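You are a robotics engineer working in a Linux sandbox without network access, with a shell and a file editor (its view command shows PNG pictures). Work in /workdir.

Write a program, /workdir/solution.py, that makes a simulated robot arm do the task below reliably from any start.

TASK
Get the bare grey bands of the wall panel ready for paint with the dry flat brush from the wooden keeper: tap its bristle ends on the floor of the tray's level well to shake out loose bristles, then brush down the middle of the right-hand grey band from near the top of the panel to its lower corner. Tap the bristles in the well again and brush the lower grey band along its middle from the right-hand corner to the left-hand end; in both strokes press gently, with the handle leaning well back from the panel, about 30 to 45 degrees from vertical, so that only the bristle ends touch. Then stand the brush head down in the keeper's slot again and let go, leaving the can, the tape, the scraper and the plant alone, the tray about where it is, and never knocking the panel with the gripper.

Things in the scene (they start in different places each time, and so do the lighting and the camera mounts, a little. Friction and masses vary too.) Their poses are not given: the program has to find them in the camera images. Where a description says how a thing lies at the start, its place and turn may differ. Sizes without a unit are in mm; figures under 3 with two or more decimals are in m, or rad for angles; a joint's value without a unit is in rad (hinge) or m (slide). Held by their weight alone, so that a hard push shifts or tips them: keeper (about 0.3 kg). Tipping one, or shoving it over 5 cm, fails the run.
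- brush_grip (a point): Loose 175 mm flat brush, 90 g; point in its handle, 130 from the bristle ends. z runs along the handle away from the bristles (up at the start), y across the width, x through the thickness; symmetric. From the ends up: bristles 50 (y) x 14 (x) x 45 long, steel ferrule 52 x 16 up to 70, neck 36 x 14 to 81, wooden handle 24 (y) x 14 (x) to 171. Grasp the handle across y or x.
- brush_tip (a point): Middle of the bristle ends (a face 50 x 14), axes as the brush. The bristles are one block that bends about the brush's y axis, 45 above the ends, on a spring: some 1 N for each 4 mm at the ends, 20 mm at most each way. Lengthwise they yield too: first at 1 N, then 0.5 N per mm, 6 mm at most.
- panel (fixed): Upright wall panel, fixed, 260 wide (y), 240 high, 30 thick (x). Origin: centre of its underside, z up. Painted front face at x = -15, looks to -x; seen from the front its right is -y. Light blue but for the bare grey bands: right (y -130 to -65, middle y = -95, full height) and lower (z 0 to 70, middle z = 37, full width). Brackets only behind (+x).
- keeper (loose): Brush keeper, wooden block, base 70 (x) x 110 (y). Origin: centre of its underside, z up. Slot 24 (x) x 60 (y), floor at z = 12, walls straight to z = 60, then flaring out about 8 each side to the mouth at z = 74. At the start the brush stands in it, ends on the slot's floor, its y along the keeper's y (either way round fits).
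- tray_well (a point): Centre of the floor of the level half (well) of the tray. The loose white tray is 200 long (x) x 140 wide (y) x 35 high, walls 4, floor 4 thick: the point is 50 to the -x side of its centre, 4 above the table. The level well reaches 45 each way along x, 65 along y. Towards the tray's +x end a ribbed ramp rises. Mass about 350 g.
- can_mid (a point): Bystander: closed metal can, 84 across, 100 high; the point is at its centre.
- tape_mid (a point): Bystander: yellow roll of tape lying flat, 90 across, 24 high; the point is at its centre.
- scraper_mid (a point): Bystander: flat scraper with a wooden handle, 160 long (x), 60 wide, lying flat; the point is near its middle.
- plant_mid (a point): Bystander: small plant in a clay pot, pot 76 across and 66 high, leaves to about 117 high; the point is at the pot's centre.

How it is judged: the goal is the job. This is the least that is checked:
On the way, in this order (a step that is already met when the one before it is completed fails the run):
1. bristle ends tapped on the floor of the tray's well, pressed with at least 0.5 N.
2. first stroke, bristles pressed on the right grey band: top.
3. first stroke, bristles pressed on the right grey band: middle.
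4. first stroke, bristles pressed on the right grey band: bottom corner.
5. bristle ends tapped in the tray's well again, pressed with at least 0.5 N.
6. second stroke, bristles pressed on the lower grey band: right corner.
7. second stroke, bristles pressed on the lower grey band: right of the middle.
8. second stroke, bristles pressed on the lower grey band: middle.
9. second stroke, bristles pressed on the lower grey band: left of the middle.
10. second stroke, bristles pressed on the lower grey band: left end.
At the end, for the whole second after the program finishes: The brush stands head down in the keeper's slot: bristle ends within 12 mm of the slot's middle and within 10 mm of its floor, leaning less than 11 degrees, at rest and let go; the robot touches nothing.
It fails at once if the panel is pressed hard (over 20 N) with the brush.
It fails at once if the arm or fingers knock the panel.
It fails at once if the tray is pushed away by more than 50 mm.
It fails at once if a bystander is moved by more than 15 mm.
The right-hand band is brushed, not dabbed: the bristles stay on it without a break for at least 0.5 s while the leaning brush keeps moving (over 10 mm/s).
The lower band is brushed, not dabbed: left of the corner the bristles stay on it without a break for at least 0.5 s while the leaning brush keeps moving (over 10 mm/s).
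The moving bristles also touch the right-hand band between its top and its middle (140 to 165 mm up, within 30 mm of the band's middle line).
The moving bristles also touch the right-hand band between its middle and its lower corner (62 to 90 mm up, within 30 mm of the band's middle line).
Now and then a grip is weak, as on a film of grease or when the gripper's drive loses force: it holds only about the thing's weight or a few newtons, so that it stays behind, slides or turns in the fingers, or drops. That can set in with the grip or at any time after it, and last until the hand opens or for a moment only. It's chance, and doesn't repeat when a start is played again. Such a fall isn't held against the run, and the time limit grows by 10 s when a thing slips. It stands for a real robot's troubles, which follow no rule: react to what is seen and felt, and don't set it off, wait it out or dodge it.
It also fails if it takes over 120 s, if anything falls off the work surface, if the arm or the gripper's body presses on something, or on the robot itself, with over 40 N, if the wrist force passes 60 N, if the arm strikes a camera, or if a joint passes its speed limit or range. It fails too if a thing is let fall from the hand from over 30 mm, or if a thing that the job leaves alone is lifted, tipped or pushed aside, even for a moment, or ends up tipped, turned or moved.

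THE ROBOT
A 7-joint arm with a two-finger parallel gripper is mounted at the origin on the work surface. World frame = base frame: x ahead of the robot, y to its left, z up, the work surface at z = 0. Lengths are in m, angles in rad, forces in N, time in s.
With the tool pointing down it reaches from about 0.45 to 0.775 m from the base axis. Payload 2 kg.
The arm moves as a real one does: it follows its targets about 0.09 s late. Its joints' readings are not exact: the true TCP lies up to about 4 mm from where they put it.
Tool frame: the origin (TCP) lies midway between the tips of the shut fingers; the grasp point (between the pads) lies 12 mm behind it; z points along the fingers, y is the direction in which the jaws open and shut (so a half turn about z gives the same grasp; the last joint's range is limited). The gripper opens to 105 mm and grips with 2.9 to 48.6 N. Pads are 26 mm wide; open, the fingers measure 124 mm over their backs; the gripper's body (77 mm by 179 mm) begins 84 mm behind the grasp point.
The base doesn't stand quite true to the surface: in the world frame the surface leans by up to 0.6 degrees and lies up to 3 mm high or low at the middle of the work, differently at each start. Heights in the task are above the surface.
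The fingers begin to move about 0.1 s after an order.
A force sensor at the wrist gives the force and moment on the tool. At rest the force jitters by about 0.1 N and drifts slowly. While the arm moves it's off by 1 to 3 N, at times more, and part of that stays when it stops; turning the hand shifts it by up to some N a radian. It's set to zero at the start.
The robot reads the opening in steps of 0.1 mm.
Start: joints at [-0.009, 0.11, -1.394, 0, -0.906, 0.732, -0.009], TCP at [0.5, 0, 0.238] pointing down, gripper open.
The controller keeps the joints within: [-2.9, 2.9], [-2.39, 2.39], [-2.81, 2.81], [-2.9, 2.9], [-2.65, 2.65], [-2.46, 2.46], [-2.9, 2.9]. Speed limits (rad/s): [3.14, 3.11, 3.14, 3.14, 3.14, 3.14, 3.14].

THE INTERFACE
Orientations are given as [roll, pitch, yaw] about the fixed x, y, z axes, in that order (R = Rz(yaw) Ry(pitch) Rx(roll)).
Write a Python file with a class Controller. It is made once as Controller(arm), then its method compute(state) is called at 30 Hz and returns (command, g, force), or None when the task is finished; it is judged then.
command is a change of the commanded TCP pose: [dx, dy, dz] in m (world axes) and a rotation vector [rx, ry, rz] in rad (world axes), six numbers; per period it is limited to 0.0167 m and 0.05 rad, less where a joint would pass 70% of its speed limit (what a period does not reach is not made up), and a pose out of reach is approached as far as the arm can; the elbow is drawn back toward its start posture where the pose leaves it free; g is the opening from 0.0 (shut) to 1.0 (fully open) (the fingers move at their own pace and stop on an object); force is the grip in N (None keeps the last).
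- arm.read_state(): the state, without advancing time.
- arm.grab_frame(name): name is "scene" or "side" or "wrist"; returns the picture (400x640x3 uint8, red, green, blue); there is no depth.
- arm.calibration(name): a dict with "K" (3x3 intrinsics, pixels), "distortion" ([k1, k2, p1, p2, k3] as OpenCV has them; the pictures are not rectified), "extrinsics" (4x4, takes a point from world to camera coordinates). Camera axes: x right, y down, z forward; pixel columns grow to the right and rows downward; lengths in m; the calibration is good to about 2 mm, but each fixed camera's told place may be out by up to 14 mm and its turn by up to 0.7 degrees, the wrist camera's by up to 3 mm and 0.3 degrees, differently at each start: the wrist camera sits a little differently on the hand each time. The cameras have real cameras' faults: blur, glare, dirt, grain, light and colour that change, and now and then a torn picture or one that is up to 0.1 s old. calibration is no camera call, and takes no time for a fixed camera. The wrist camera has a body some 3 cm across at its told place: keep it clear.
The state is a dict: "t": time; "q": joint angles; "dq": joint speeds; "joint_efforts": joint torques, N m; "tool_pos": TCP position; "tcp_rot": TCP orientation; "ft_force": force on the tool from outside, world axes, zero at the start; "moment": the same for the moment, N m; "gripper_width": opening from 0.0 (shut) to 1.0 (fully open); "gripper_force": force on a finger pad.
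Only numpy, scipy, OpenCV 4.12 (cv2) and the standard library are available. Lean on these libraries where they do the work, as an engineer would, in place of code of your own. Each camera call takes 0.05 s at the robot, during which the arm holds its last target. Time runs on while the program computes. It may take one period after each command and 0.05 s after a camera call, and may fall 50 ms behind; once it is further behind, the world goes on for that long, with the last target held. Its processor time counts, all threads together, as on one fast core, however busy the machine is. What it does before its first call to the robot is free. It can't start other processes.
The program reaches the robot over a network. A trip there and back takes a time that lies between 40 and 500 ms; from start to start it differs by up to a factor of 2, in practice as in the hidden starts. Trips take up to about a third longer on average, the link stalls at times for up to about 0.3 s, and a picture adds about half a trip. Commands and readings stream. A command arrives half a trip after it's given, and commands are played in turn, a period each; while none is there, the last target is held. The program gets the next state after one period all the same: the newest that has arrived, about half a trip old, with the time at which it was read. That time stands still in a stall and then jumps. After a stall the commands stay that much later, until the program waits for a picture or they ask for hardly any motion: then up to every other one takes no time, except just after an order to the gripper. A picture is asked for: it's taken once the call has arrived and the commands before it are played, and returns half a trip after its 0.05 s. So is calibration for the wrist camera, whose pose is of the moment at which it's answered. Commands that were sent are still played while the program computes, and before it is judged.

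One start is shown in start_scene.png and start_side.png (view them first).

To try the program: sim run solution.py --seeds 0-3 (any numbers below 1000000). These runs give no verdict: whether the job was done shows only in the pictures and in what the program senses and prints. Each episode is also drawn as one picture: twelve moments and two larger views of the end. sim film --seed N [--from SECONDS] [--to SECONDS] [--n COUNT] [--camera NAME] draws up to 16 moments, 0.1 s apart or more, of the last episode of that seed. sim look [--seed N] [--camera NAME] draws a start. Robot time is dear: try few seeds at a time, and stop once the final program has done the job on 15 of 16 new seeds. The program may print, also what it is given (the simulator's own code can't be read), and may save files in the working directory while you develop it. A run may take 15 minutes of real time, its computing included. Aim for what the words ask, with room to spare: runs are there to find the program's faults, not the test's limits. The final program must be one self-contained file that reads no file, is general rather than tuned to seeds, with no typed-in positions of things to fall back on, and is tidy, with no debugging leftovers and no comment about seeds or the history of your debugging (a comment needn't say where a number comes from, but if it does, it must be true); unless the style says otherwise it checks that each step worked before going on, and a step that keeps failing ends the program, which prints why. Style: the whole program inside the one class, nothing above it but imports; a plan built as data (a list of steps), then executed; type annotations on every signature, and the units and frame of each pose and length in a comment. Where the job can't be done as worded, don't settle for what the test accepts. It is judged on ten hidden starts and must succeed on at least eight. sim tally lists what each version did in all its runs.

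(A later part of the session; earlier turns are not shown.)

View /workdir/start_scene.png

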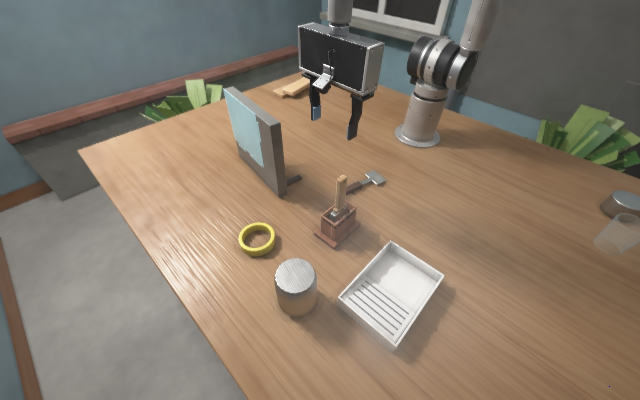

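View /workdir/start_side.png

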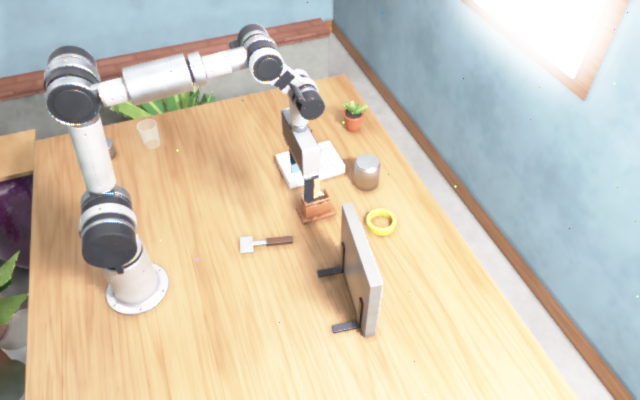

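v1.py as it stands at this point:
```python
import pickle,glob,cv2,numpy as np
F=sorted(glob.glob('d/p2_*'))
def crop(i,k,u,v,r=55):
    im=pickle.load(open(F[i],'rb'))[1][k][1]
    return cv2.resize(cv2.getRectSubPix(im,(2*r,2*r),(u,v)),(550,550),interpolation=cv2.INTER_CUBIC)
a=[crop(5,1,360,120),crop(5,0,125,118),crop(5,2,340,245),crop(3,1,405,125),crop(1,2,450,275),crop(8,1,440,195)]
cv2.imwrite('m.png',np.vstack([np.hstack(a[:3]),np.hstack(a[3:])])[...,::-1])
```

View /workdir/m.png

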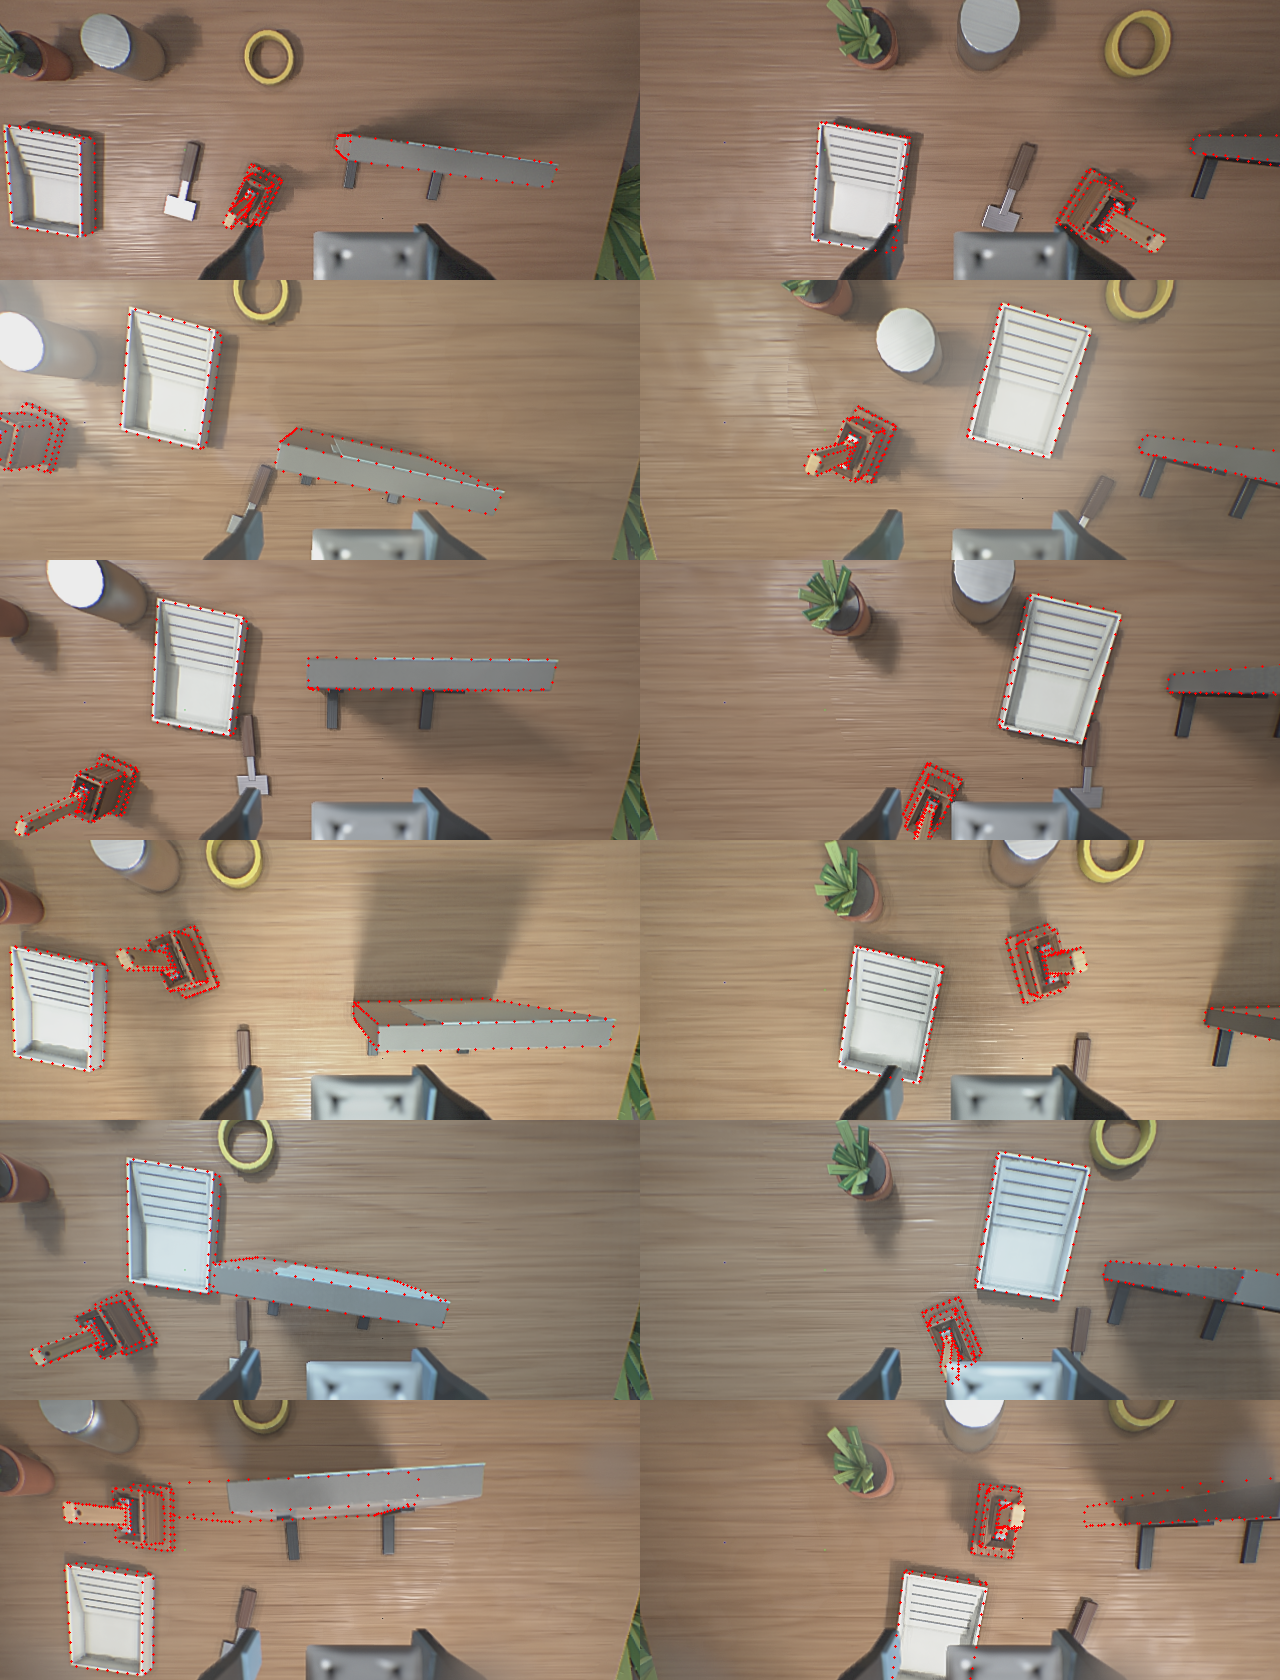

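```bash
cd /workdir; cat > exp.py <<'E'
import numpy as np, pickle, time, os, sys
sys.path.insert(0,'/workdir')
from scipy.spatial.transform import Rotation as Ro
def T(p=(0,0,0),h=0,pitch=0):
    M=np.eye(4);M[:3,3]=p;M[:3,:3]=Ro.from_euler('ZY',[h,pitch]).as_matrix();return M
R0=np.diag([-1.,1,-1,1])
A=np.radians(38)
G=T((0,0,.13),0,-A)@R0@T((0,0,.012))
class Controller:
    def __init__(s, arm):
        s.arm=arm; s.log=[]; s.pics=[]; s.gen=s.run(); s.g=1.;s.tag=''
    def move(s,M,v=.2,w=.8,hold=12,lin=False):
        dp=M[:3,3]-s.c[:3,3]; dr=Ro.from_matrix(M[:3,:3]@s.c[:3,:3].T).as_rotvec()
        n=int(max(np.linalg.norm(dp)/v,np.linalg.norm(dr)/w,.3)*30*(1 if lin else 1.3))
        u=np.linspace(0,1,n+1); u=u if lin else u*u*(3-2*u)
        for d in np.diff(u): yield np.r_[dp*d,dr*d]
        s.c=M
        for i in range(hold): yield np.zeros(6)
        if hold: print(s.tag,np.round(s.st['t'],2),np.round((s.st['tool_pos']-M[:3,3])*1e3,1),np.round(s.st['q'],2),np.round(s.st['ft_force'],2),np.round(s.st['moment'],3),round(s.st['gripper_width']*105,1),s.st['gripper_force'])
    def snap(s,*names):
        for n in names or ('wrist','scene','side'): s.pics.append((n,s.arm.grab_frame(n),s.arm.calibration(n),s.arm.read_state()))
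    def run(s):
        s.c=T(s.st['tool_pos']); s.c[:3,:3]=Ro.from_euler('xyz',s.st['tcp_rot']).as_matrix()
        K=T((.4931,.024,.0113),-1.2281); W=T((.5632-.05,.309,.004),-.6); P=T((.5116,-.2859,-.002),-.1422)
        up=lambda d:T((0,0,d))
        yield from s.move(up(.05)@s.c,hold=0)
        yield from s.move(up(.03)@K@G@T((0,0,-.08)));s.snap()
        s.g=.6
        yield from s.move(K@G@T((0,0,-.08)),hold=0)
        yield from s.move(K@G,.1);s.snap('wrist')
        s.g=0;s.tag='close'
        yield from s.move(K@G,hold=30);s.snap('wrist')
        s.tag='lift'
        yield from s.move(up(.14)@K@G);s.snap()
        yield from s.move(up(.14)@W@G,hold=0)
        yield from s.move(up(.015)@W@G);s.snap()
        s.tag='tap'
        yield from s.move(up(-.003)@W@G,.01,lin=True)
        s.tag='go'
        yield from s.move(up(.17)@W@G,hold=0)
        S=lambda d,y,z:P@T((.015+.0056+d,y,z),0,np.radians(37))@G
        yield from s.move(S(.07,.21,.2),hold=0)
        yield from s.move(S(.05,.095,.21),hold=0)
        yield from s.move(S(.015,.095,.21));s.snap()
        s.tag='touch'
        yield from s.move(S(-.006,.095,.21),.01,lin=True);s.snap()
        s.tag='down'
        yield from s.move(S(-.006,.095,.035),.06);s.snap()
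        s.tag='off'
        yield from s.move(S(.015,.095,.037))
        s.tag='touch2'
        yield from s.move(S(-.006,.095,.037),.015,lin=True)
        s.tag='left'
        yield from s.move(S(-.006,-.1,.037),.06);s.snap()
        s.tag='off2'
        yield from s.move(S(.03,-.1,.05));s.snap()
    def compute(s, st):
        s.st=st; s.log.append(dict(st,tag=s.tag))
        c=next(s.gen,None)
        if c is None:
            pickle.dump((s.log,s.pics),open('/workdir/d/e1.pkl','wb')); return None
        return c,s.g,40.
E
python3 - <<'E'
import pickle,glob
for f in sorted(glob.glob('/workdir/d/p2_*')): print(f,pickle.load(open(f,'rb'))[0][-1]['t'])
E
```

```text
/workdir/d/p2_1799216195884.pkl 4.925
/workdir/d/p2_1799216196212.pkl 4.6167
/workdir/d/p2_1799216196369.pkl 4.7
/workdir/d/p2_1799216196487.pkl 4.5667
/workdir/d/p2_1799216217017.pkl 4.4917
/workdir/d/p2_1799216217476.pkl 4.8667
/workdir/d/p2_1799216219970.pkl 4.75
/workdir/d/p2_1799216220319.pkl 4.8167
/workdir/d/p2_1799216228600.pkl 4.6083
/workdir/d/p2_1799216229876.pkl 4.5583
```

```bash
cd /workdir; sim look --seed 10; python3 - <<'E'
import pickle,glob,cv2,numpy as np
a=cv2.imread('/workdir/pics/look_8.png')[200:,:,::-1].astype(float)
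for f in sorted(glob.glob('/workdir/d/p2_*')): print(f,np.abs(pickle.load(open(f,'rb'))[1][2][1][200:]-a).mean())
E
```

```text
picture: /workdir/pics/look_8.png
/workdir/d/p2_1799216195884.pkl 21.073075520833335
/workdir/d/p2_1799216196212.pkl 27.641572916666668
/workdir/d/p2_1799216196369.pkl 29.151768229166667
/workdir/d/p2_1799216196487.pkl 27.736635416666665
/workdir/d/p2_1799216217017.pkl 45.9034609375
/workdir/d/p2_1799216217476.pkl 42.314479166666665
/workdir/d/p2_1799216219970.pkl 25.2382265625
/workdir/d/p2_1799216220319.pkl 29.022919270833334
/workdir/d/p2_1799216228600.pkl 3.1803385416666665
/workdir/d/p2_1799216229876.pkl 39.78613020833333
```

```bash
cd /workdir; sim run exp.py --seeds 10; cat > v1.py <<'E'
import pickle,glob,cv2,numpy as np
log,pics=pickle.load(open('d/e1.pkl','rb'))
ims=[p[1] for p in pics]; ims=ims[:3]+ims[3:5]+[ims[4]*0]+ims[5:]
rows=[np.hstack(ims[i:i+3]) for i in range(0,len(ims),3)]
cv2.imwrite('m.png',np.vstack(rows[:4])[...,::-1]);cv2.imwrite('m2.png',np.vstack(rows[4:])[...,::-1])
np.set_printoptions(precision=3,suppress=True,linewidth=200)
for s in log[::3]:
  if s['tag'] in('close','tap','touch','down','off','touch2','left'): print(s['tag'],round(s['t'],2),np.round(s['tool_pos']*1e3,1),np.round(s['ft_force'],1),s['moment'])
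E
python3 v1.py
```

View /workdir/m.png

View /workdir/m2.png

```text
seed 10: ran (46.15 s, 0.09 s of it while the program computed)
  peaks (forces smoothed over 0.04 s; joint_speed as a share of its limit): {'wrist_N': 3.21, 'joint_speed': 0.45}
  printed:
     2.9 [-0.2 -0.3  0.5] [ 0.65  0.12 -1.61 -0.63 -0.93  0.7   1.91] [ 0.48  0.01 -0.2 ] [ 0.444  0.15  -0.001] 105.1 0.0
     6.16 [-0.6  1.1  2.5] [ 0.55  0.19 -1.75 -0.66 -0.85  0.55  1.96] [ 0.06 -0.65 -0.6 ] [ 0.43   0.157 -0.001] 63.0 0.0
    close 8.11 [ 0.4 -0.2  0.3] [ 0.55  0.19 -1.76 -0.66 -0.85  0.54  1.97] [-0.    0.36  0.27] [0.449 0.018 0.04 ] 23.7 39.91915583610535
    lift 10.06 [0.7 0.1 1.4] [ 0.56  0.07 -1.56 -0.65 -0.95  0.7   1.77] [ 0.06 -0.11 -1.08] [ 0.56   0.198 -0.005] 23.7 39.92366909980774
    lift 14.46 [-1.2  1.1  0.1] [ 0.95  0.35 -1.56 -0.7  -0.75  0.54  1.77] [-0.03 -0.53 -2.55] [ 0.367  0.54  -0.017] 23.7 39.923967719078064
    tap 17.98 [ 0.4 -0.4  0.8] [ 0.95  0.37 -1.57 -0.7  -0.75  0.52  1.79] [-0.41 -0.87  1.59] [ 0.018  0.323 -0.118] 23.7 39.92742419242859
    go 23.48 [0.6 0.5 2.8] [-0.32  0.57 -0.72  0.   -0.72  1.11 -0.18] [ 0.18 -0.29 -1.71] [-0.002 -0.026  0.003] 23.7 39.92387294769287
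    touch 27.29 [ 1.  -0.1  0.9] [-0.33  0.5  -0.81  0.   -0.75  1.06 -0.19] [ 2.44 -0.23 -0.42] [-0.135 -0.749 -0.034] 23.7 39.92825925350189
    down 32.94 [ 0.4 -0.3  0.6] [-0.33  0.54 -1.14  0.   -0.7   0.74 -0.19] [ 2.06 -0.55 -0.3 ] [-0.076 -0.723 -0.043] 23.7 39.92692172527313
    off 35.0 [-1.3 -1.8 -1. ] [-0.33  0.6  -1.06  0.   -0.7   0.78 -0.18] [-0.37  0.15 -0.97] [ 0.011 -0.01   0.001] 23.7 39.923524260520935
    touch2 36.76 [ 1.1 -0.1  1.1] [-0.33  0.54 -1.13  0.   -0.71  0.74 -0.19] [ 2.04 -0.75 -0.53] [-0.067 -0.625 -0.038] 23.7 39.92658019065857
    left 41.38 [ 0.3 -0.   0.6] [-0.6   0.72 -0.89  0.01 -0.66  0.86 -0.46] [ 1.11 -0.13 -1.23] [ 0.044 -0.46  -0.05 ] 23.7 39.92300748825073
    off2 43.42 [-2.8 -3.1 -0.9] [-0.59  0.82 -0.72  0.01 -0.63  0.96 -0.44] [-0.54  0.01 -0.77] [ 0.015 -0.002  0.001] 23.7 39.92367088794708
seed 10 drawn, picture: /workdir/pics/film_15_10.png
1 run
close 6.83 [495.8  16.8 132.2] [ 0.1  0.5 -0.2] [0.428 0.147 0.001]
close 6.94 [495.8  16.8 132.2] [ 0.1  0.3 -0.1] [0.434 0.154 0.008]
close 7.04 [495.8  16.8 132.2] [-0.   0.3 -0.1] [0.422 0.139 0.007]
close 7.14 [495.8  16.8 132.2] [ 0.1  0.2 -0.2] [0.424 0.144 0.003]
close 7.24 [495.8  16.8 132.2] [-0.   0.4 -0.1] [0.422 0.152 0.   ]
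close 7.33 [495.8  16.8 132.2] [0.1 0.6 0. ] [ 0.378  0.232 -0.072]
close 7.42 [496.   16.9 132.2] [-0.1  0.2  0.2] [ 0.375  0.149 -0.019]
close 7.53 [496.   16.9 132.2] [-0.3  0.1  0.4] [ 0.368  0.152 -0.017]
close 7.59 [496.   16.9 132.2] [-0.3  0.2  0.2] [ 0.374  0.154 -0.024]
close 7.75 [496.   16.9 132.2] [-0.2  0.1  0.1] [ 0.382  0.147 -0.018]
close 7.85 [496.1  16.9 132.1] [-0.3  0.1  0.3] [ 0.363  0.182 -0.036]
close 7.94 [496.1  17.  132.1] [-0.5  0.1  0.3] [ 0.365  0.188 -0.046]
close 8.03 [496.   16.9 132.1] [0.1 0.3 0.2] [0.462 0.005 0.05 ]
tap 15.85 [519.4 304.3 139.3] [ 0.2  0.1 -1.7] [ 0.333  0.506 -0.001]
tap 15.97 [519.4 304.3 139.3] [ 0.   0.  -1.6] [ 0.335  0.498 -0.005]
tap 16.07 [519.4 304.3 139.3] [ 0.   0.  -1.6] [ 0.328  0.496 -0.005]
tap 16.16 [519.5 304.5 139.3] [ 0.4 -0.1 -1.6] [0.337 0.485 0.001]
tap 16.27 [519.7 305.  139.2] [ 0.  -0.1 -1.5] [ 0.339  0.504 -0.005]
tap 16.35 [519.8 305.3 139.2] [ 0.3 -0.2 -1.5] [0.334 0.505 0.   ]
tap 16.43 [520.  305.6 139.1] [ 0.3  0.1 -1.4] [ 0.341  0.509 -0.001]
tap 16.57 [520.2 306.2 138.9] [ 0.3  0.2 -1.2] [0.332 0.486 0.001]
tap 16.66 [520.5 306.2 137.9] [ 0.2 -0.2 -1.1] [ 0.334  0.488 -0.014]
tap 16.74 [520.6 306.  136.6] [ 0.2  0.2 -0.8] [0.34  0.474 0.002]
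tap 16.86 [520.  305.1 133.9] [ 0.  -0.1 -0.8] [ 0.355  0.493 -0.003]
tap 16.96 [519.7 304.5 132.2] [ 0.2 -0.5 -1.2] [ 0.354  0.498 -0.014]
tap 17.07 [519.5 304.2 131. ] [-0.   0.3 -1.3] [0.343 0.483 0.01 ]
tap 17.15 [519.5 304.1 130.1] [-0.2 -0.1 -1. ] [ 0.343  0.492 -0.003]
tap 17.27 [519.3 303.8 128.7] [-0.3 -0.1 -1. ] [ 0.324  0.489 -0.022]
tap 17.37 [519.5 304.3 127.7] [-0.1  0.1 -1. ] [ 0.354  0.486 -0.001]
tap 17.43 [519.6 304.4 127. ] [ 0.2 -0.3 -1.2] [ 0.349  0.497 -0.013]
tap 17.57 [519.6 304.4 125.6] [ 0.1 -0.2 -0.3] [ 0.23   0.393 -0.026]
tap 17.65 [519.8 304.4 125.1] [-0.5 -0.4  0. ] [ 0.183  0.404 -0.055]
tap 17.77 [519.7 304.4 123.8] [-0.4 -0.5  0.7] [ 0.096  0.372 -0.084]
tap 17.88 [519.7 304.4 122.8] [-0.3 -0.5  1. ] [ 0.043  0.335 -0.101]
tap 17.98 [519.7 304.4 122.3] [-0.4 -0.9  1.6] [ 0.018  0.323 -0.118]
touch 24.9 [ 638.4 -207.9  300.6] [-0.2 -0.2 -1.1] [ 0.01  -0.018  0.   ]
touch 25.02 [ 638.3 -207.9  300.5] [-0.3 -0.  -0.8] [ 0.008 -0.005 -0.009]
touch 25.12 [ 638.1 -207.8  299.9] [-0.3  0.2 -1.3] [0.012 0.039 0.002]
touch 25.23 [ 637.4 -207.6  298. ] [-0.2 -0.  -1. ] [ 0.003 -0.005  0.001]
touch 25.3 [ 636.6 -207.3  296.3] [ 0.2 -0.2 -1.9] [ 0.004 -0.019 -0.013]
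touch 25.4 [ 635.6 -207.4  296.4] [-0.1 -0.2 -1.4] [-0.002 -0.028 -0.002]
touch 25.52 [ 634.5 -207.6  298.5] [ 0.  -0.3 -0.7] [-0.009 -0.011  0.006]
touch 25.62 [ 633.4 -207.4  299.7] [ 0.2 -0.3 -1.2] [ 0.004 -0.007 -0.006]
touch 25.72 [ 632.4 -207.2  300.1] [-0.5 -0.2 -1.2] [ 0.003 -0.014  0.012]
touch 25.82 [ 631.4 -207.   300.2] [-0.3 -0.1 -1. ] [-0.004 -0.014  0.007]
touch 25.92 [ 630.4 -206.8  300.3] [-0.3 -0.1 -1. ] [-0.001 -0.018  0.004]
touch 26.02 [ 629.4 -206.7  300.4] [ 0.   0.2 -1.1] [ 0.01  -0.011  0.004]
touch 26.12 [ 628.3 -206.5  300.4] [ 0.  -0.1 -1.2] [ 0.005 -0.     0.006]
touch 26.21 [ 627.5 -206.4  300.4] [ 0.1 -0.  -1.1] [ 0.002 -0.001 -0.009]
touch 26.27 [ 626.9 -206.3  300.4] [-0.1 -0.2 -1.2] [ 0.    -0.003 -0.011]
touch 26.38 [ 625.8 -206.1  300.4] [ 0.3 -0.1 -1.2] [ 0.004 -0.001 -0.015]
touch 26.52 [ 624.6 -206.   300.5] [ 0.1 -0.2 -1. ] [ 0.002 -0.036 -0.01 ]
touch 26.62 [ 624.4 -206.   300.5] [ 0.5 -0.2 -1.2] [-0.009 -0.066 -0.013]
touch 26.68 [ 623.9 -205.9  300.4] [ 0.7 -0.2 -1. ] [-0.02  -0.128 -0.008]
touch 26.82 [ 622.7 -205.8  300.6] [ 0.9 -0.2 -0.9] [-0.046 -0.298 -0.021]
touch 26.93 [ 621.7 -205.6  300.7] [ 1.2 -0.6 -1. ] [-0.066 -0.418 -0.026]
touch 27.0 [ 621.  -205.6  300.7] [ 1.3 -0.3 -1. ] [-0.081 -0.482 -0.014]
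touch 27.12 [ 619.8 -205.4  300.7] [ 1.7 -0.6 -0.9] [-0.103 -0.609 -0.027]
touch 27.19 [ 619.1 -205.3  300.7] [ 2.3 -0.3 -0.4] [-0.114 -0.668 -0.029]
down 28.82 [ 617.5 -205.   300.6] [ 2.7 -0.4 -0.6] [-0.114 -0.819 -0.039]
down 28.91 [ 617.5 -205.   300.6] [ 2.7 -0.4 -0.6] [-0.116 -0.818 -0.044]
down 29.01 [ 617.5 -205.   300.6] [ 2.7 -0.4 -0.7] [-0.109 -0.815 -0.042]
down 29.11 [ 617.5 -205.   300.6] [ 2.8 -0.4 -0.6] [-0.119 -0.819 -0.043]
down 29.15 [ 617.5 -205.   300.6] [ 2.7 -0.4 -0.6] [-0.112 -0.816 -0.048]
down 29.32 [ 617.8 -205.   299.4] [ 2.3 -0.5 -0.7] [-0.139 -0.794 -0.037]
down 29.42 [ 617.5 -205.   297.5] [ 2.7 -0.5 -0.4] [-0.14  -0.826 -0.037]
down 29.5 [ 617.6 -205.   296. ] [ 3.  -0.2 -0.3] [-0.143 -0.819 -0.036]
down 29.62 [ 617.6 -205.   292.3] [ 2.8 -0.8 -0.6] [-0.15  -0.837 -0.031]
down 29.73 [ 617.5 -204.9  287.9] [ 2.7 -1.  -1.2] [-0.156 -0.854 -0.045]
down 29.8 [ 617.3 -204.9  285.2] [ 2.3 -0.6 -0.6] [-0.162 -0.854 -0.037]
down 29.87 [ 617.2 -204.9  282.9] [ 2.9 -0.4 -0.5] [-0.15  -0.867 -0.039]
down 30.01 [ 616.8 -205.1  277. ] [ 2.5 -0.7  0.2] [-0.152 -0.891 -0.043]
down 30.12 [ 616.6 -205.   271.6] [ 3.1 -0.6 -0.4] [-0.162 -0.918 -0.036]
down 30.21 [ 616.3 -204.9  266.5] [ 3.5 -0.8 -1. ] [-0.166 -0.939 -0.053]
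down 30.28 [ 616.4 -205.   262.3] [ 3.4 -0.8 -0.7] [-0.153 -0.914 -0.041]
down 30.43 [ 616.8 -205.1  253.8] [ 2.1 -0.6 -0.7] [-0.149 -0.878 -0.026]
down 30.5 [ 616.9 -205.2  249.1] [ 2.9 -0.6 -0.3] [-0.14  -0.86  -0.044]
down 30.58 [ 617.  -205.2  243.8] [ 3.3 -0.8 -0.9] [-0.138 -0.836 -0.05 ]
down 30.73 [ 617.2 -205.2  234.8] [ 2.2 -0.5 -0.1] [-0.133 -0.82  -0.035]
down 30.82 [ 617.2 -205.3  229. ] [ 2.7 -0.6  0.1] [-0.134 -0.791 -0.035]
down 30.93 [ 617.3 -205.3  222.3] [ 2.2 -0.3 -0.8] [-0.133 -0.774 -0.028]
down 31.02 [ 617.4 -205.3  216.7] [ 2.5 -0.9 -0.4] [-0.117 -0.752 -0.032]
down 31.11 [ 617.5 -205.4  211. ] [ 2.7 -0.3 -1.1] [-0.127 -0.72  -0.038]
down 31.22 [ 617.5 -205.4  202.6] [ 2.7 -0.3 -1.1] [-0.126 -0.727 -0.032]
down 31.31 [ 617.4 -205.3  195.2] [ 2.5 -0.2 -0.8] [-0.134 -0.75  -0.029]
down 31.41 [ 617.4 -205.3  187.8] [ 2.6 -0.5 -0.4] [-0.125 -0.749 -0.039]
down 31.52 [ 617.4 -205.3  180.4] [ 1.6 -1.3 -0.7] [-0.139 -0.749 -0.029]
down 31.61 [ 617.4 -205.3  174.4] [ 2.6 -0.7 -0.6] [-0.132 -0.756 -0.023]
down 31.71 [ 617.4 -205.3  168.1] [ 2.9 -0.2 -0.9] [-0.138 -0.744 -0.026]
down 31.81 [ 617.4 -205.3  162.2] [ 2.6 -1.1 -0.4] [-0.117 -0.742 -0.046]
down 31.89 [ 617.4 -205.3  157.4] [ 2.7 -0.6 -0.7] [-0.127 -0.743 -0.03 ]
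down 31.99 [ 617.4 -205.3  152.1] [ 2.8 -0.8 -0.7] [-0.135 -0.734 -0.041]
down 32.1 [ 617.3 -205.3  146.7] [ 2.  -0.8 -0.3] [-0.125 -0.744 -0.034]
down 32.22 [ 617.3 -205.3  141.4] [ 2.5 -1.1 -1. ] [-0.127 -0.731 -0.04 ]
down 32.32 [ 617.3 -205.3  137.4] [ 2.6 -0.8 -0.7] [-0.124 -0.749 -0.039]
down 32.42 [ 617.3 -205.3  133.9] [ 2.2 -0.4 -0.7] [-0.125 -0.737 -0.027]
down 32.51 [ 617.3 -205.3  131.2] [ 2.2 -0.4 -0.8] [-0.13  -0.738 -0.033]
down 32.62 [ 617.3 -205.3  128.6] [ 1.7 -0.7 -0.6] [-0.125 -0.741 -0.019]
down 32.68 [ 617.3 -205.3  127.4] [ 2.2 -0.4 -0.5] [-0.126 -0.745 -0.03 ]
down 32.78 [ 617.3 -205.3  126.1] [ 2.3 -0.5 -0.6] [-0.129 -0.733 -0.029]
down 32.87 [ 617.4 -205.3  125.6] [ 2.2 -0.4 -0.4] [-0.11  -0.723 -0.033]
off 34.27 [ 617.2 -204.9  124.9] [ 2.3 -1.2 -0.4] [-0.237 -0.727 -0.014]
off 34.41 [ 617.2 -204.9  124.9] [ 2.3 -1.2 -0.3] [-0.239 -0.736 -0.011]
off 34.48 [ 617.2 -204.9  124.9] [ 2.3 -1.2 -0.4] [-0.242 -0.738 -0.017]
off 34.58 [ 618.  -205.1  124.7] [ 1.1 -0.5 -0.8] [-0.025 -0.574 -0.056]
off 34.72 [ 623.7 -207.1  125.3] [-0.3  0.4 -1. ] [ 0.015  0.022 -0.007]
off 34.81 [ 630.4 -209.4  125.5] [ 0.2 -0.8 -1.4] [-0.001 -0.048 -0.002]
off 34.91 [ 636.1 -210.8  125.7] [ 0.3 -0.4 -0.8] [-0.028 -0.083  0.011]
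off 35.0 [ 636.6 -209.8  125.8] [-0.4  0.2 -1. ] [ 0.011 -0.01   0.001]
touch2 35.12 [ 637.2 -208.7  125.9] [-0.4 -0.4 -1. ] [ 0.006 -0.018  0.004]
touch2 35.2 [ 637.5 -208.3  125.9] [-0.4 -0.4 -0.8] [ 0.007 -0.018 -0.005]
touch2 35.31 [ 637.6 -207.9  125.9] [-0.2 -0.3 -0.9] [ 0.016 -0.02  -0.004]
touch2 35.4 [ 637.8 -208.   126.9] [-0.1 -0.2 -0.9] [-0.002 -0.06   0.006]
touch2 35.46 [ 637.3 -207.8  127.8] [-0.2 -0.4 -0.9] [ 0.013 -0.009 -0.008]
touch2 35.61 [ 635.7 -207.3  128.3] [ 0.1 -0.3 -0.9] [ 0.005 -0.005 -0.015]
touch2 35.71 [ 634.3 -206.8  128.1] [ 0.1 -0.2 -1. ] [ 0.002 -0.011 -0.014]
touch2 35.78 [ 632.6 -206.2  127.8] [ 0.2 -0.1 -1.4] [ 0.01  -0.007 -0.002]
touch2 35.91 [ 630.4 -205.5  127.6] [ 0.2 -0.2 -1.1] [ 0.003 -0.014 -0.01 ]
touch2 36.01 [ 628.8 -204.9  127.6] [-0.1 -0.2 -1. ] [ 0.008 -0.009 -0.002]
touch2 36.11 [ 627.2 -204.4  127.5] [ 0.1  0.1 -0.5] [ 0.012 -0.014 -0.005]
touch2 36.21 [ 625.7 -203.9  127.5] [-0.1  0.2 -0.8] [ 0.011 -0.02   0.004]
touch2 36.3 [ 624.2 -204.1  127.5] [-0.2 -0.4 -0.8] [ 0.018 -0.025 -0.003]
touch2 36.38 [ 622.9 -204.6  127.5] [ 0.5 -0.2 -1. ] [ 0.003 -0.163 -0.017]
touch2 36.51 [ 621.2 -205.1  127.7] [ 0.8 -0.4 -1. ] [-0.013 -0.361 -0.033]
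touch2 36.6 [ 619.9 -205.2  127.8] [ 1.3 -0.5 -0.6] [-0.052 -0.509 -0.031]
touch2 36.71 [ 618.5 -205.2  127.9] [ 1.8 -0.5 -0.7] [-0.075 -0.611 -0.042]
left 36.79 [ 618.2 -205.1  127.9] [ 2.  -0.6 -0.6] [-0.072 -0.637 -0.041]
left 36.91 [ 618.  -205.1  127.9] [ 2.  -0.7 -0.5] [-0.112 -0.663 -0.041]
left 37.01 [ 617.9 -205.   127.8] [ 2.2 -0.9 -0.3] [-0.141 -0.679 -0.029]
left 37.09 [ 617.8 -205.   127.8] [ 2.4 -0.9 -0.3] [-0.154 -0.692 -0.032]
left 37.19 [ 617.6 -205.1  127.8] [ 2.3 -0.5 -0.5] [-0.011 -0.729 -0.055]
left 37.3 [ 617.1 -206.3  127.8] [ 1.9  0.3 -0.5] [ 0.041 -0.743 -0.065]
left 37.41 [ 616.5 -208.1  127.8] [ 2.5  0.5 -0.7] [ 0.056 -0.755 -0.07 ]
left 37.51 [ 615.7 -210.3  127.8] [ 2.6 -0.  -0.6] [ 0.047 -0.785 -0.078]
left 37.61 [ 615.5 -213.   127.8] [ 2.1  0.1 -1.4] [ 0.06  -0.729 -0.057]
left 37.71 [ 615.7 -216.5  127.7] [ 2.4  0.4 -1.2] [ 0.044 -0.648 -0.066]
left 37.81 [ 615.1 -220.2  127.4] [ 1.3  0.2 -1.5] [ 0.046 -0.693 -0.066]
left 37.91 [ 614.3 -224.3  127.3] [ 2.   0.3 -1.2] [ 0.052 -0.713 -0.071]
left 37.99 [ 613.6 -228.   127.2] [ 2.1  0.7 -1.5] [ 0.05  -0.743 -0.066]
left 38.1 [ 612.5 -233.2  127.2] [ 2.1 -0.1 -1.2] [ 0.047 -0.779 -0.077]
left 38.2 [ 611.6 -238.   127.2] [ 2.4 -0.3 -1.3] [ 0.064 -0.777 -0.081]
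left 38.28 [ 611.3 -242.6  127.2] [ 1.9 -0.2 -1.4] [ 0.026 -0.735 -0.064]
left 38.41 [ 610.5 -249.6  127.3] [ 2.2 -0.1 -0.9] [ 0.065 -0.715 -0.071]
left 38.51 [ 609.7 -255.7  127.3] [ 1.6  0.9 -1.2] [ 0.038 -0.695 -0.06 ]
left 38.6 [ 609.  -261.5  127.3] [ 2.1 -0.2 -1.1] [ 0.048 -0.68  -0.068]
left 38.67 [ 608.3 -266.4  127.4] [ 2.1  0.2 -1.6] [ 0.047 -0.668 -0.068]
left 38.81 [ 607.1 -275.2  127.4] [ 1.8 -0.  -0.8] [ 0.057 -0.661 -0.067]
left 38.91 [ 606.1 -282.   127.4] [ 1.9  0.5 -1.6] [ 0.048 -0.644 -0.066]
left 38.98 [ 605.5 -286.8  127.4] [ 1.4  1.1 -1.1] [ 0.052 -0.632 -0.058]
left 39.1 [ 604.5 -294.6  127.4] [ 1.6 -0.1 -1. ] [ 0.055 -0.626 -0.06 ]
left 39.2 [ 603.5 -301.5  127.4] [ 1.5  0.2 -1.3] [ 0.042 -0.607 -0.059]
left 39.29 [ 602.6 -307.7  127.4] [ 1.3  0.1 -1.5] [ 0.042 -0.593 -0.057]
left 39.41 [ 601.5 -315.7  127.4] [ 2.1  0.5 -1.4] [ 0.04  -0.582 -0.063]
left 39.51 [ 600.5 -322.5  127.4] [ 1.6 -0.2 -1. ] [ 0.05  -0.57  -0.065]
left 39.59 [ 599.7 -328.1  127.4] [ 1.4 -0.  -1.1] [ 0.039 -0.569 -0.053]
left 39.71 [ 598.6 -335.8  127.4] [ 1.4 -0.2 -1.7] [ 0.034 -0.552 -0.061]
left 39.81 [ 597.7 -342.2  127.4] [ 2.   0.  -1.3] [ 0.038 -0.545 -0.06 ]
left 39.9 [ 596.9 -347.9  127.4] [ 1.1 -0.  -1.3] [ 0.035 -0.545 -0.046]
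left 40.01 [ 596.  -354.4  127.4] [ 1.7 -0.  -1.2] [ 0.035 -0.527 -0.048]
left 40.12 [ 595.1 -360.6  127.4] [ 1.7 -0.7 -1. ] [ 0.033 -0.514 -0.069]
left 40.18 [ 594.6 -364.3  127.4] [ 1.5  0.  -0.4] [ 0.035 -0.515 -0.064]
left 40.31 [ 593.7 -370.8  127.4] [ 2.   0.3 -1.1] [ 0.035 -0.508 -0.053]
left 40.4 [ 593.  -375.2  127.4] [ 1.4 -0.4 -1.2] [ 0.035 -0.502 -0.057]
left 40.49 [ 592.5 -379.3  127.4] [ 1.5 -0.1 -1. ] [ 0.037 -0.495 -0.059]
left 40.62 [ 591.7 -384.3  127.4] [ 1.3  0.4 -0.8] [ 0.032 -0.491 -0.043]
left 40.71 [ 591.3 -387.6  127.4] [ 1.4  0.2 -0.8] [ 0.043 -0.495 -0.048]
left 40.81 [ 590.8 -390.7  127.4] [ 0.7  0.2 -0.7] [ 0.035 -0.49  -0.043]
left 40.89 [ 590.5 -392.9  127.4] [ 1.5 -0.2 -1.1] [ 0.035 -0.476 -0.048]
left 41.0 [ 590.2 -395.2  127.4] [ 1.1 -0.1 -1.4] [ 0.032 -0.476 -0.053]
left 41.07 [ 590.  -396.3  127.4] [ 1.1 -0.1 -1. ] [ 0.044 -0.483 -0.05 ]
left 41.2 [ 589.8 -397.8  127.4] [ 1.1 -0.3 -1.3] [ 0.035 -0.477 -0.046]
left 41.3 [ 589.8 -398.1  127.4] [ 1.2 -0.  -1.1] [ 0.039 -0.479 -0.059]
```

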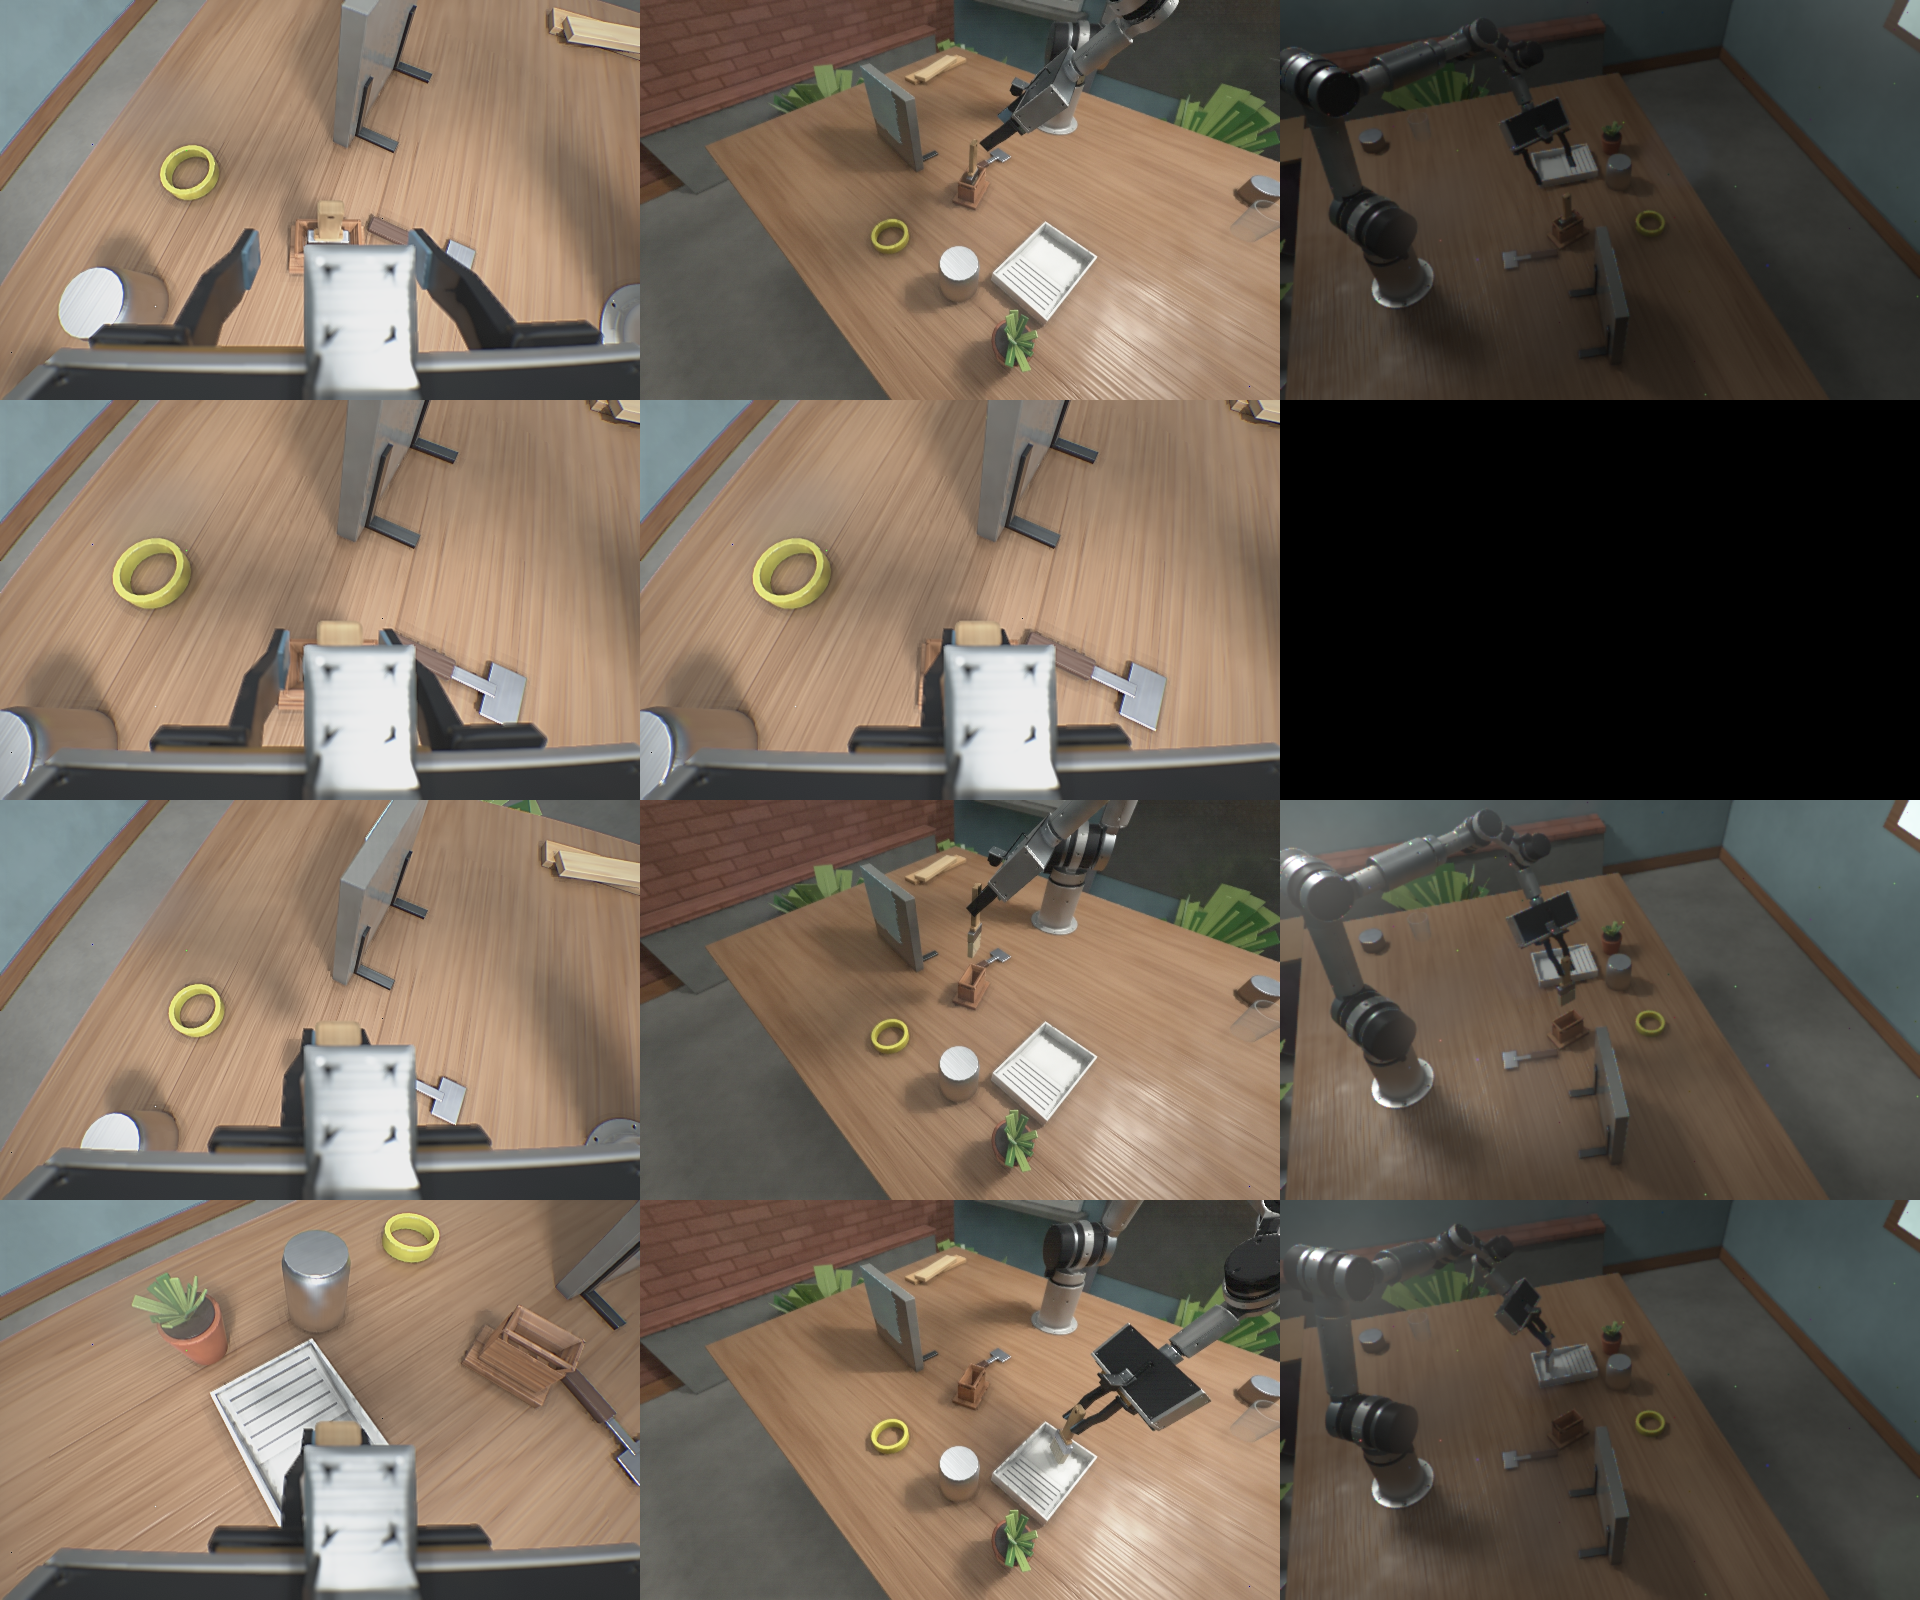

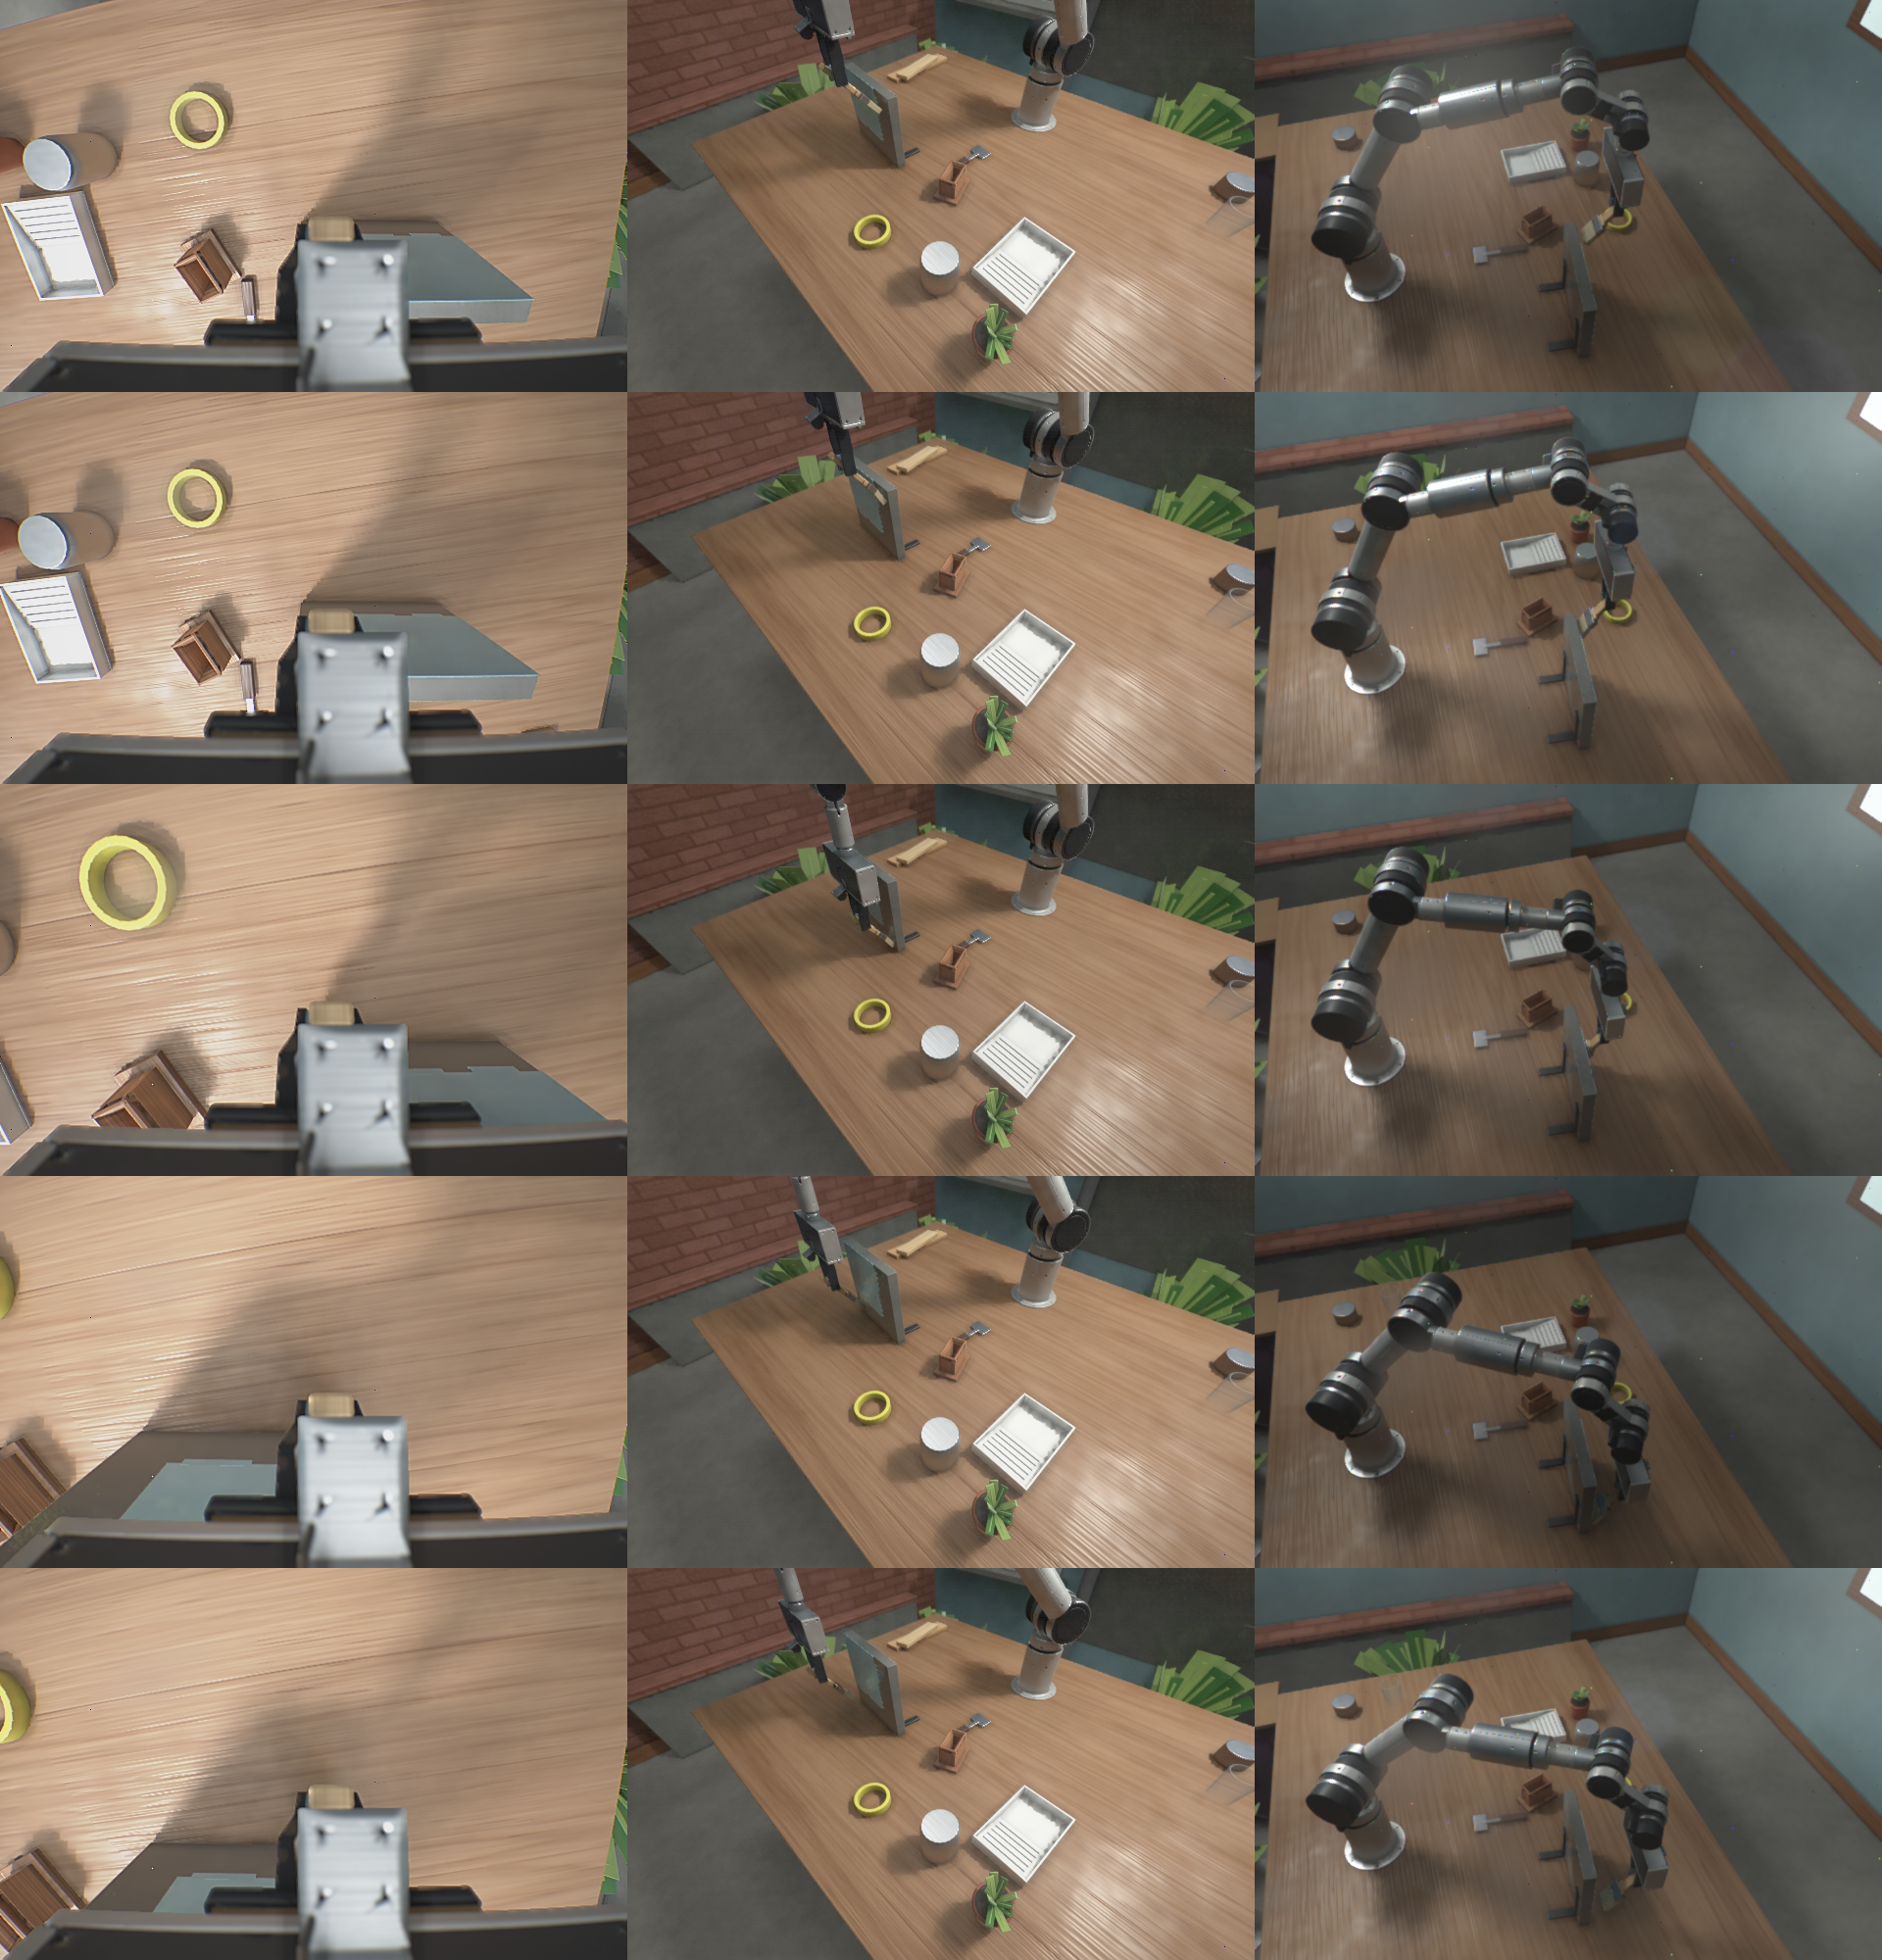

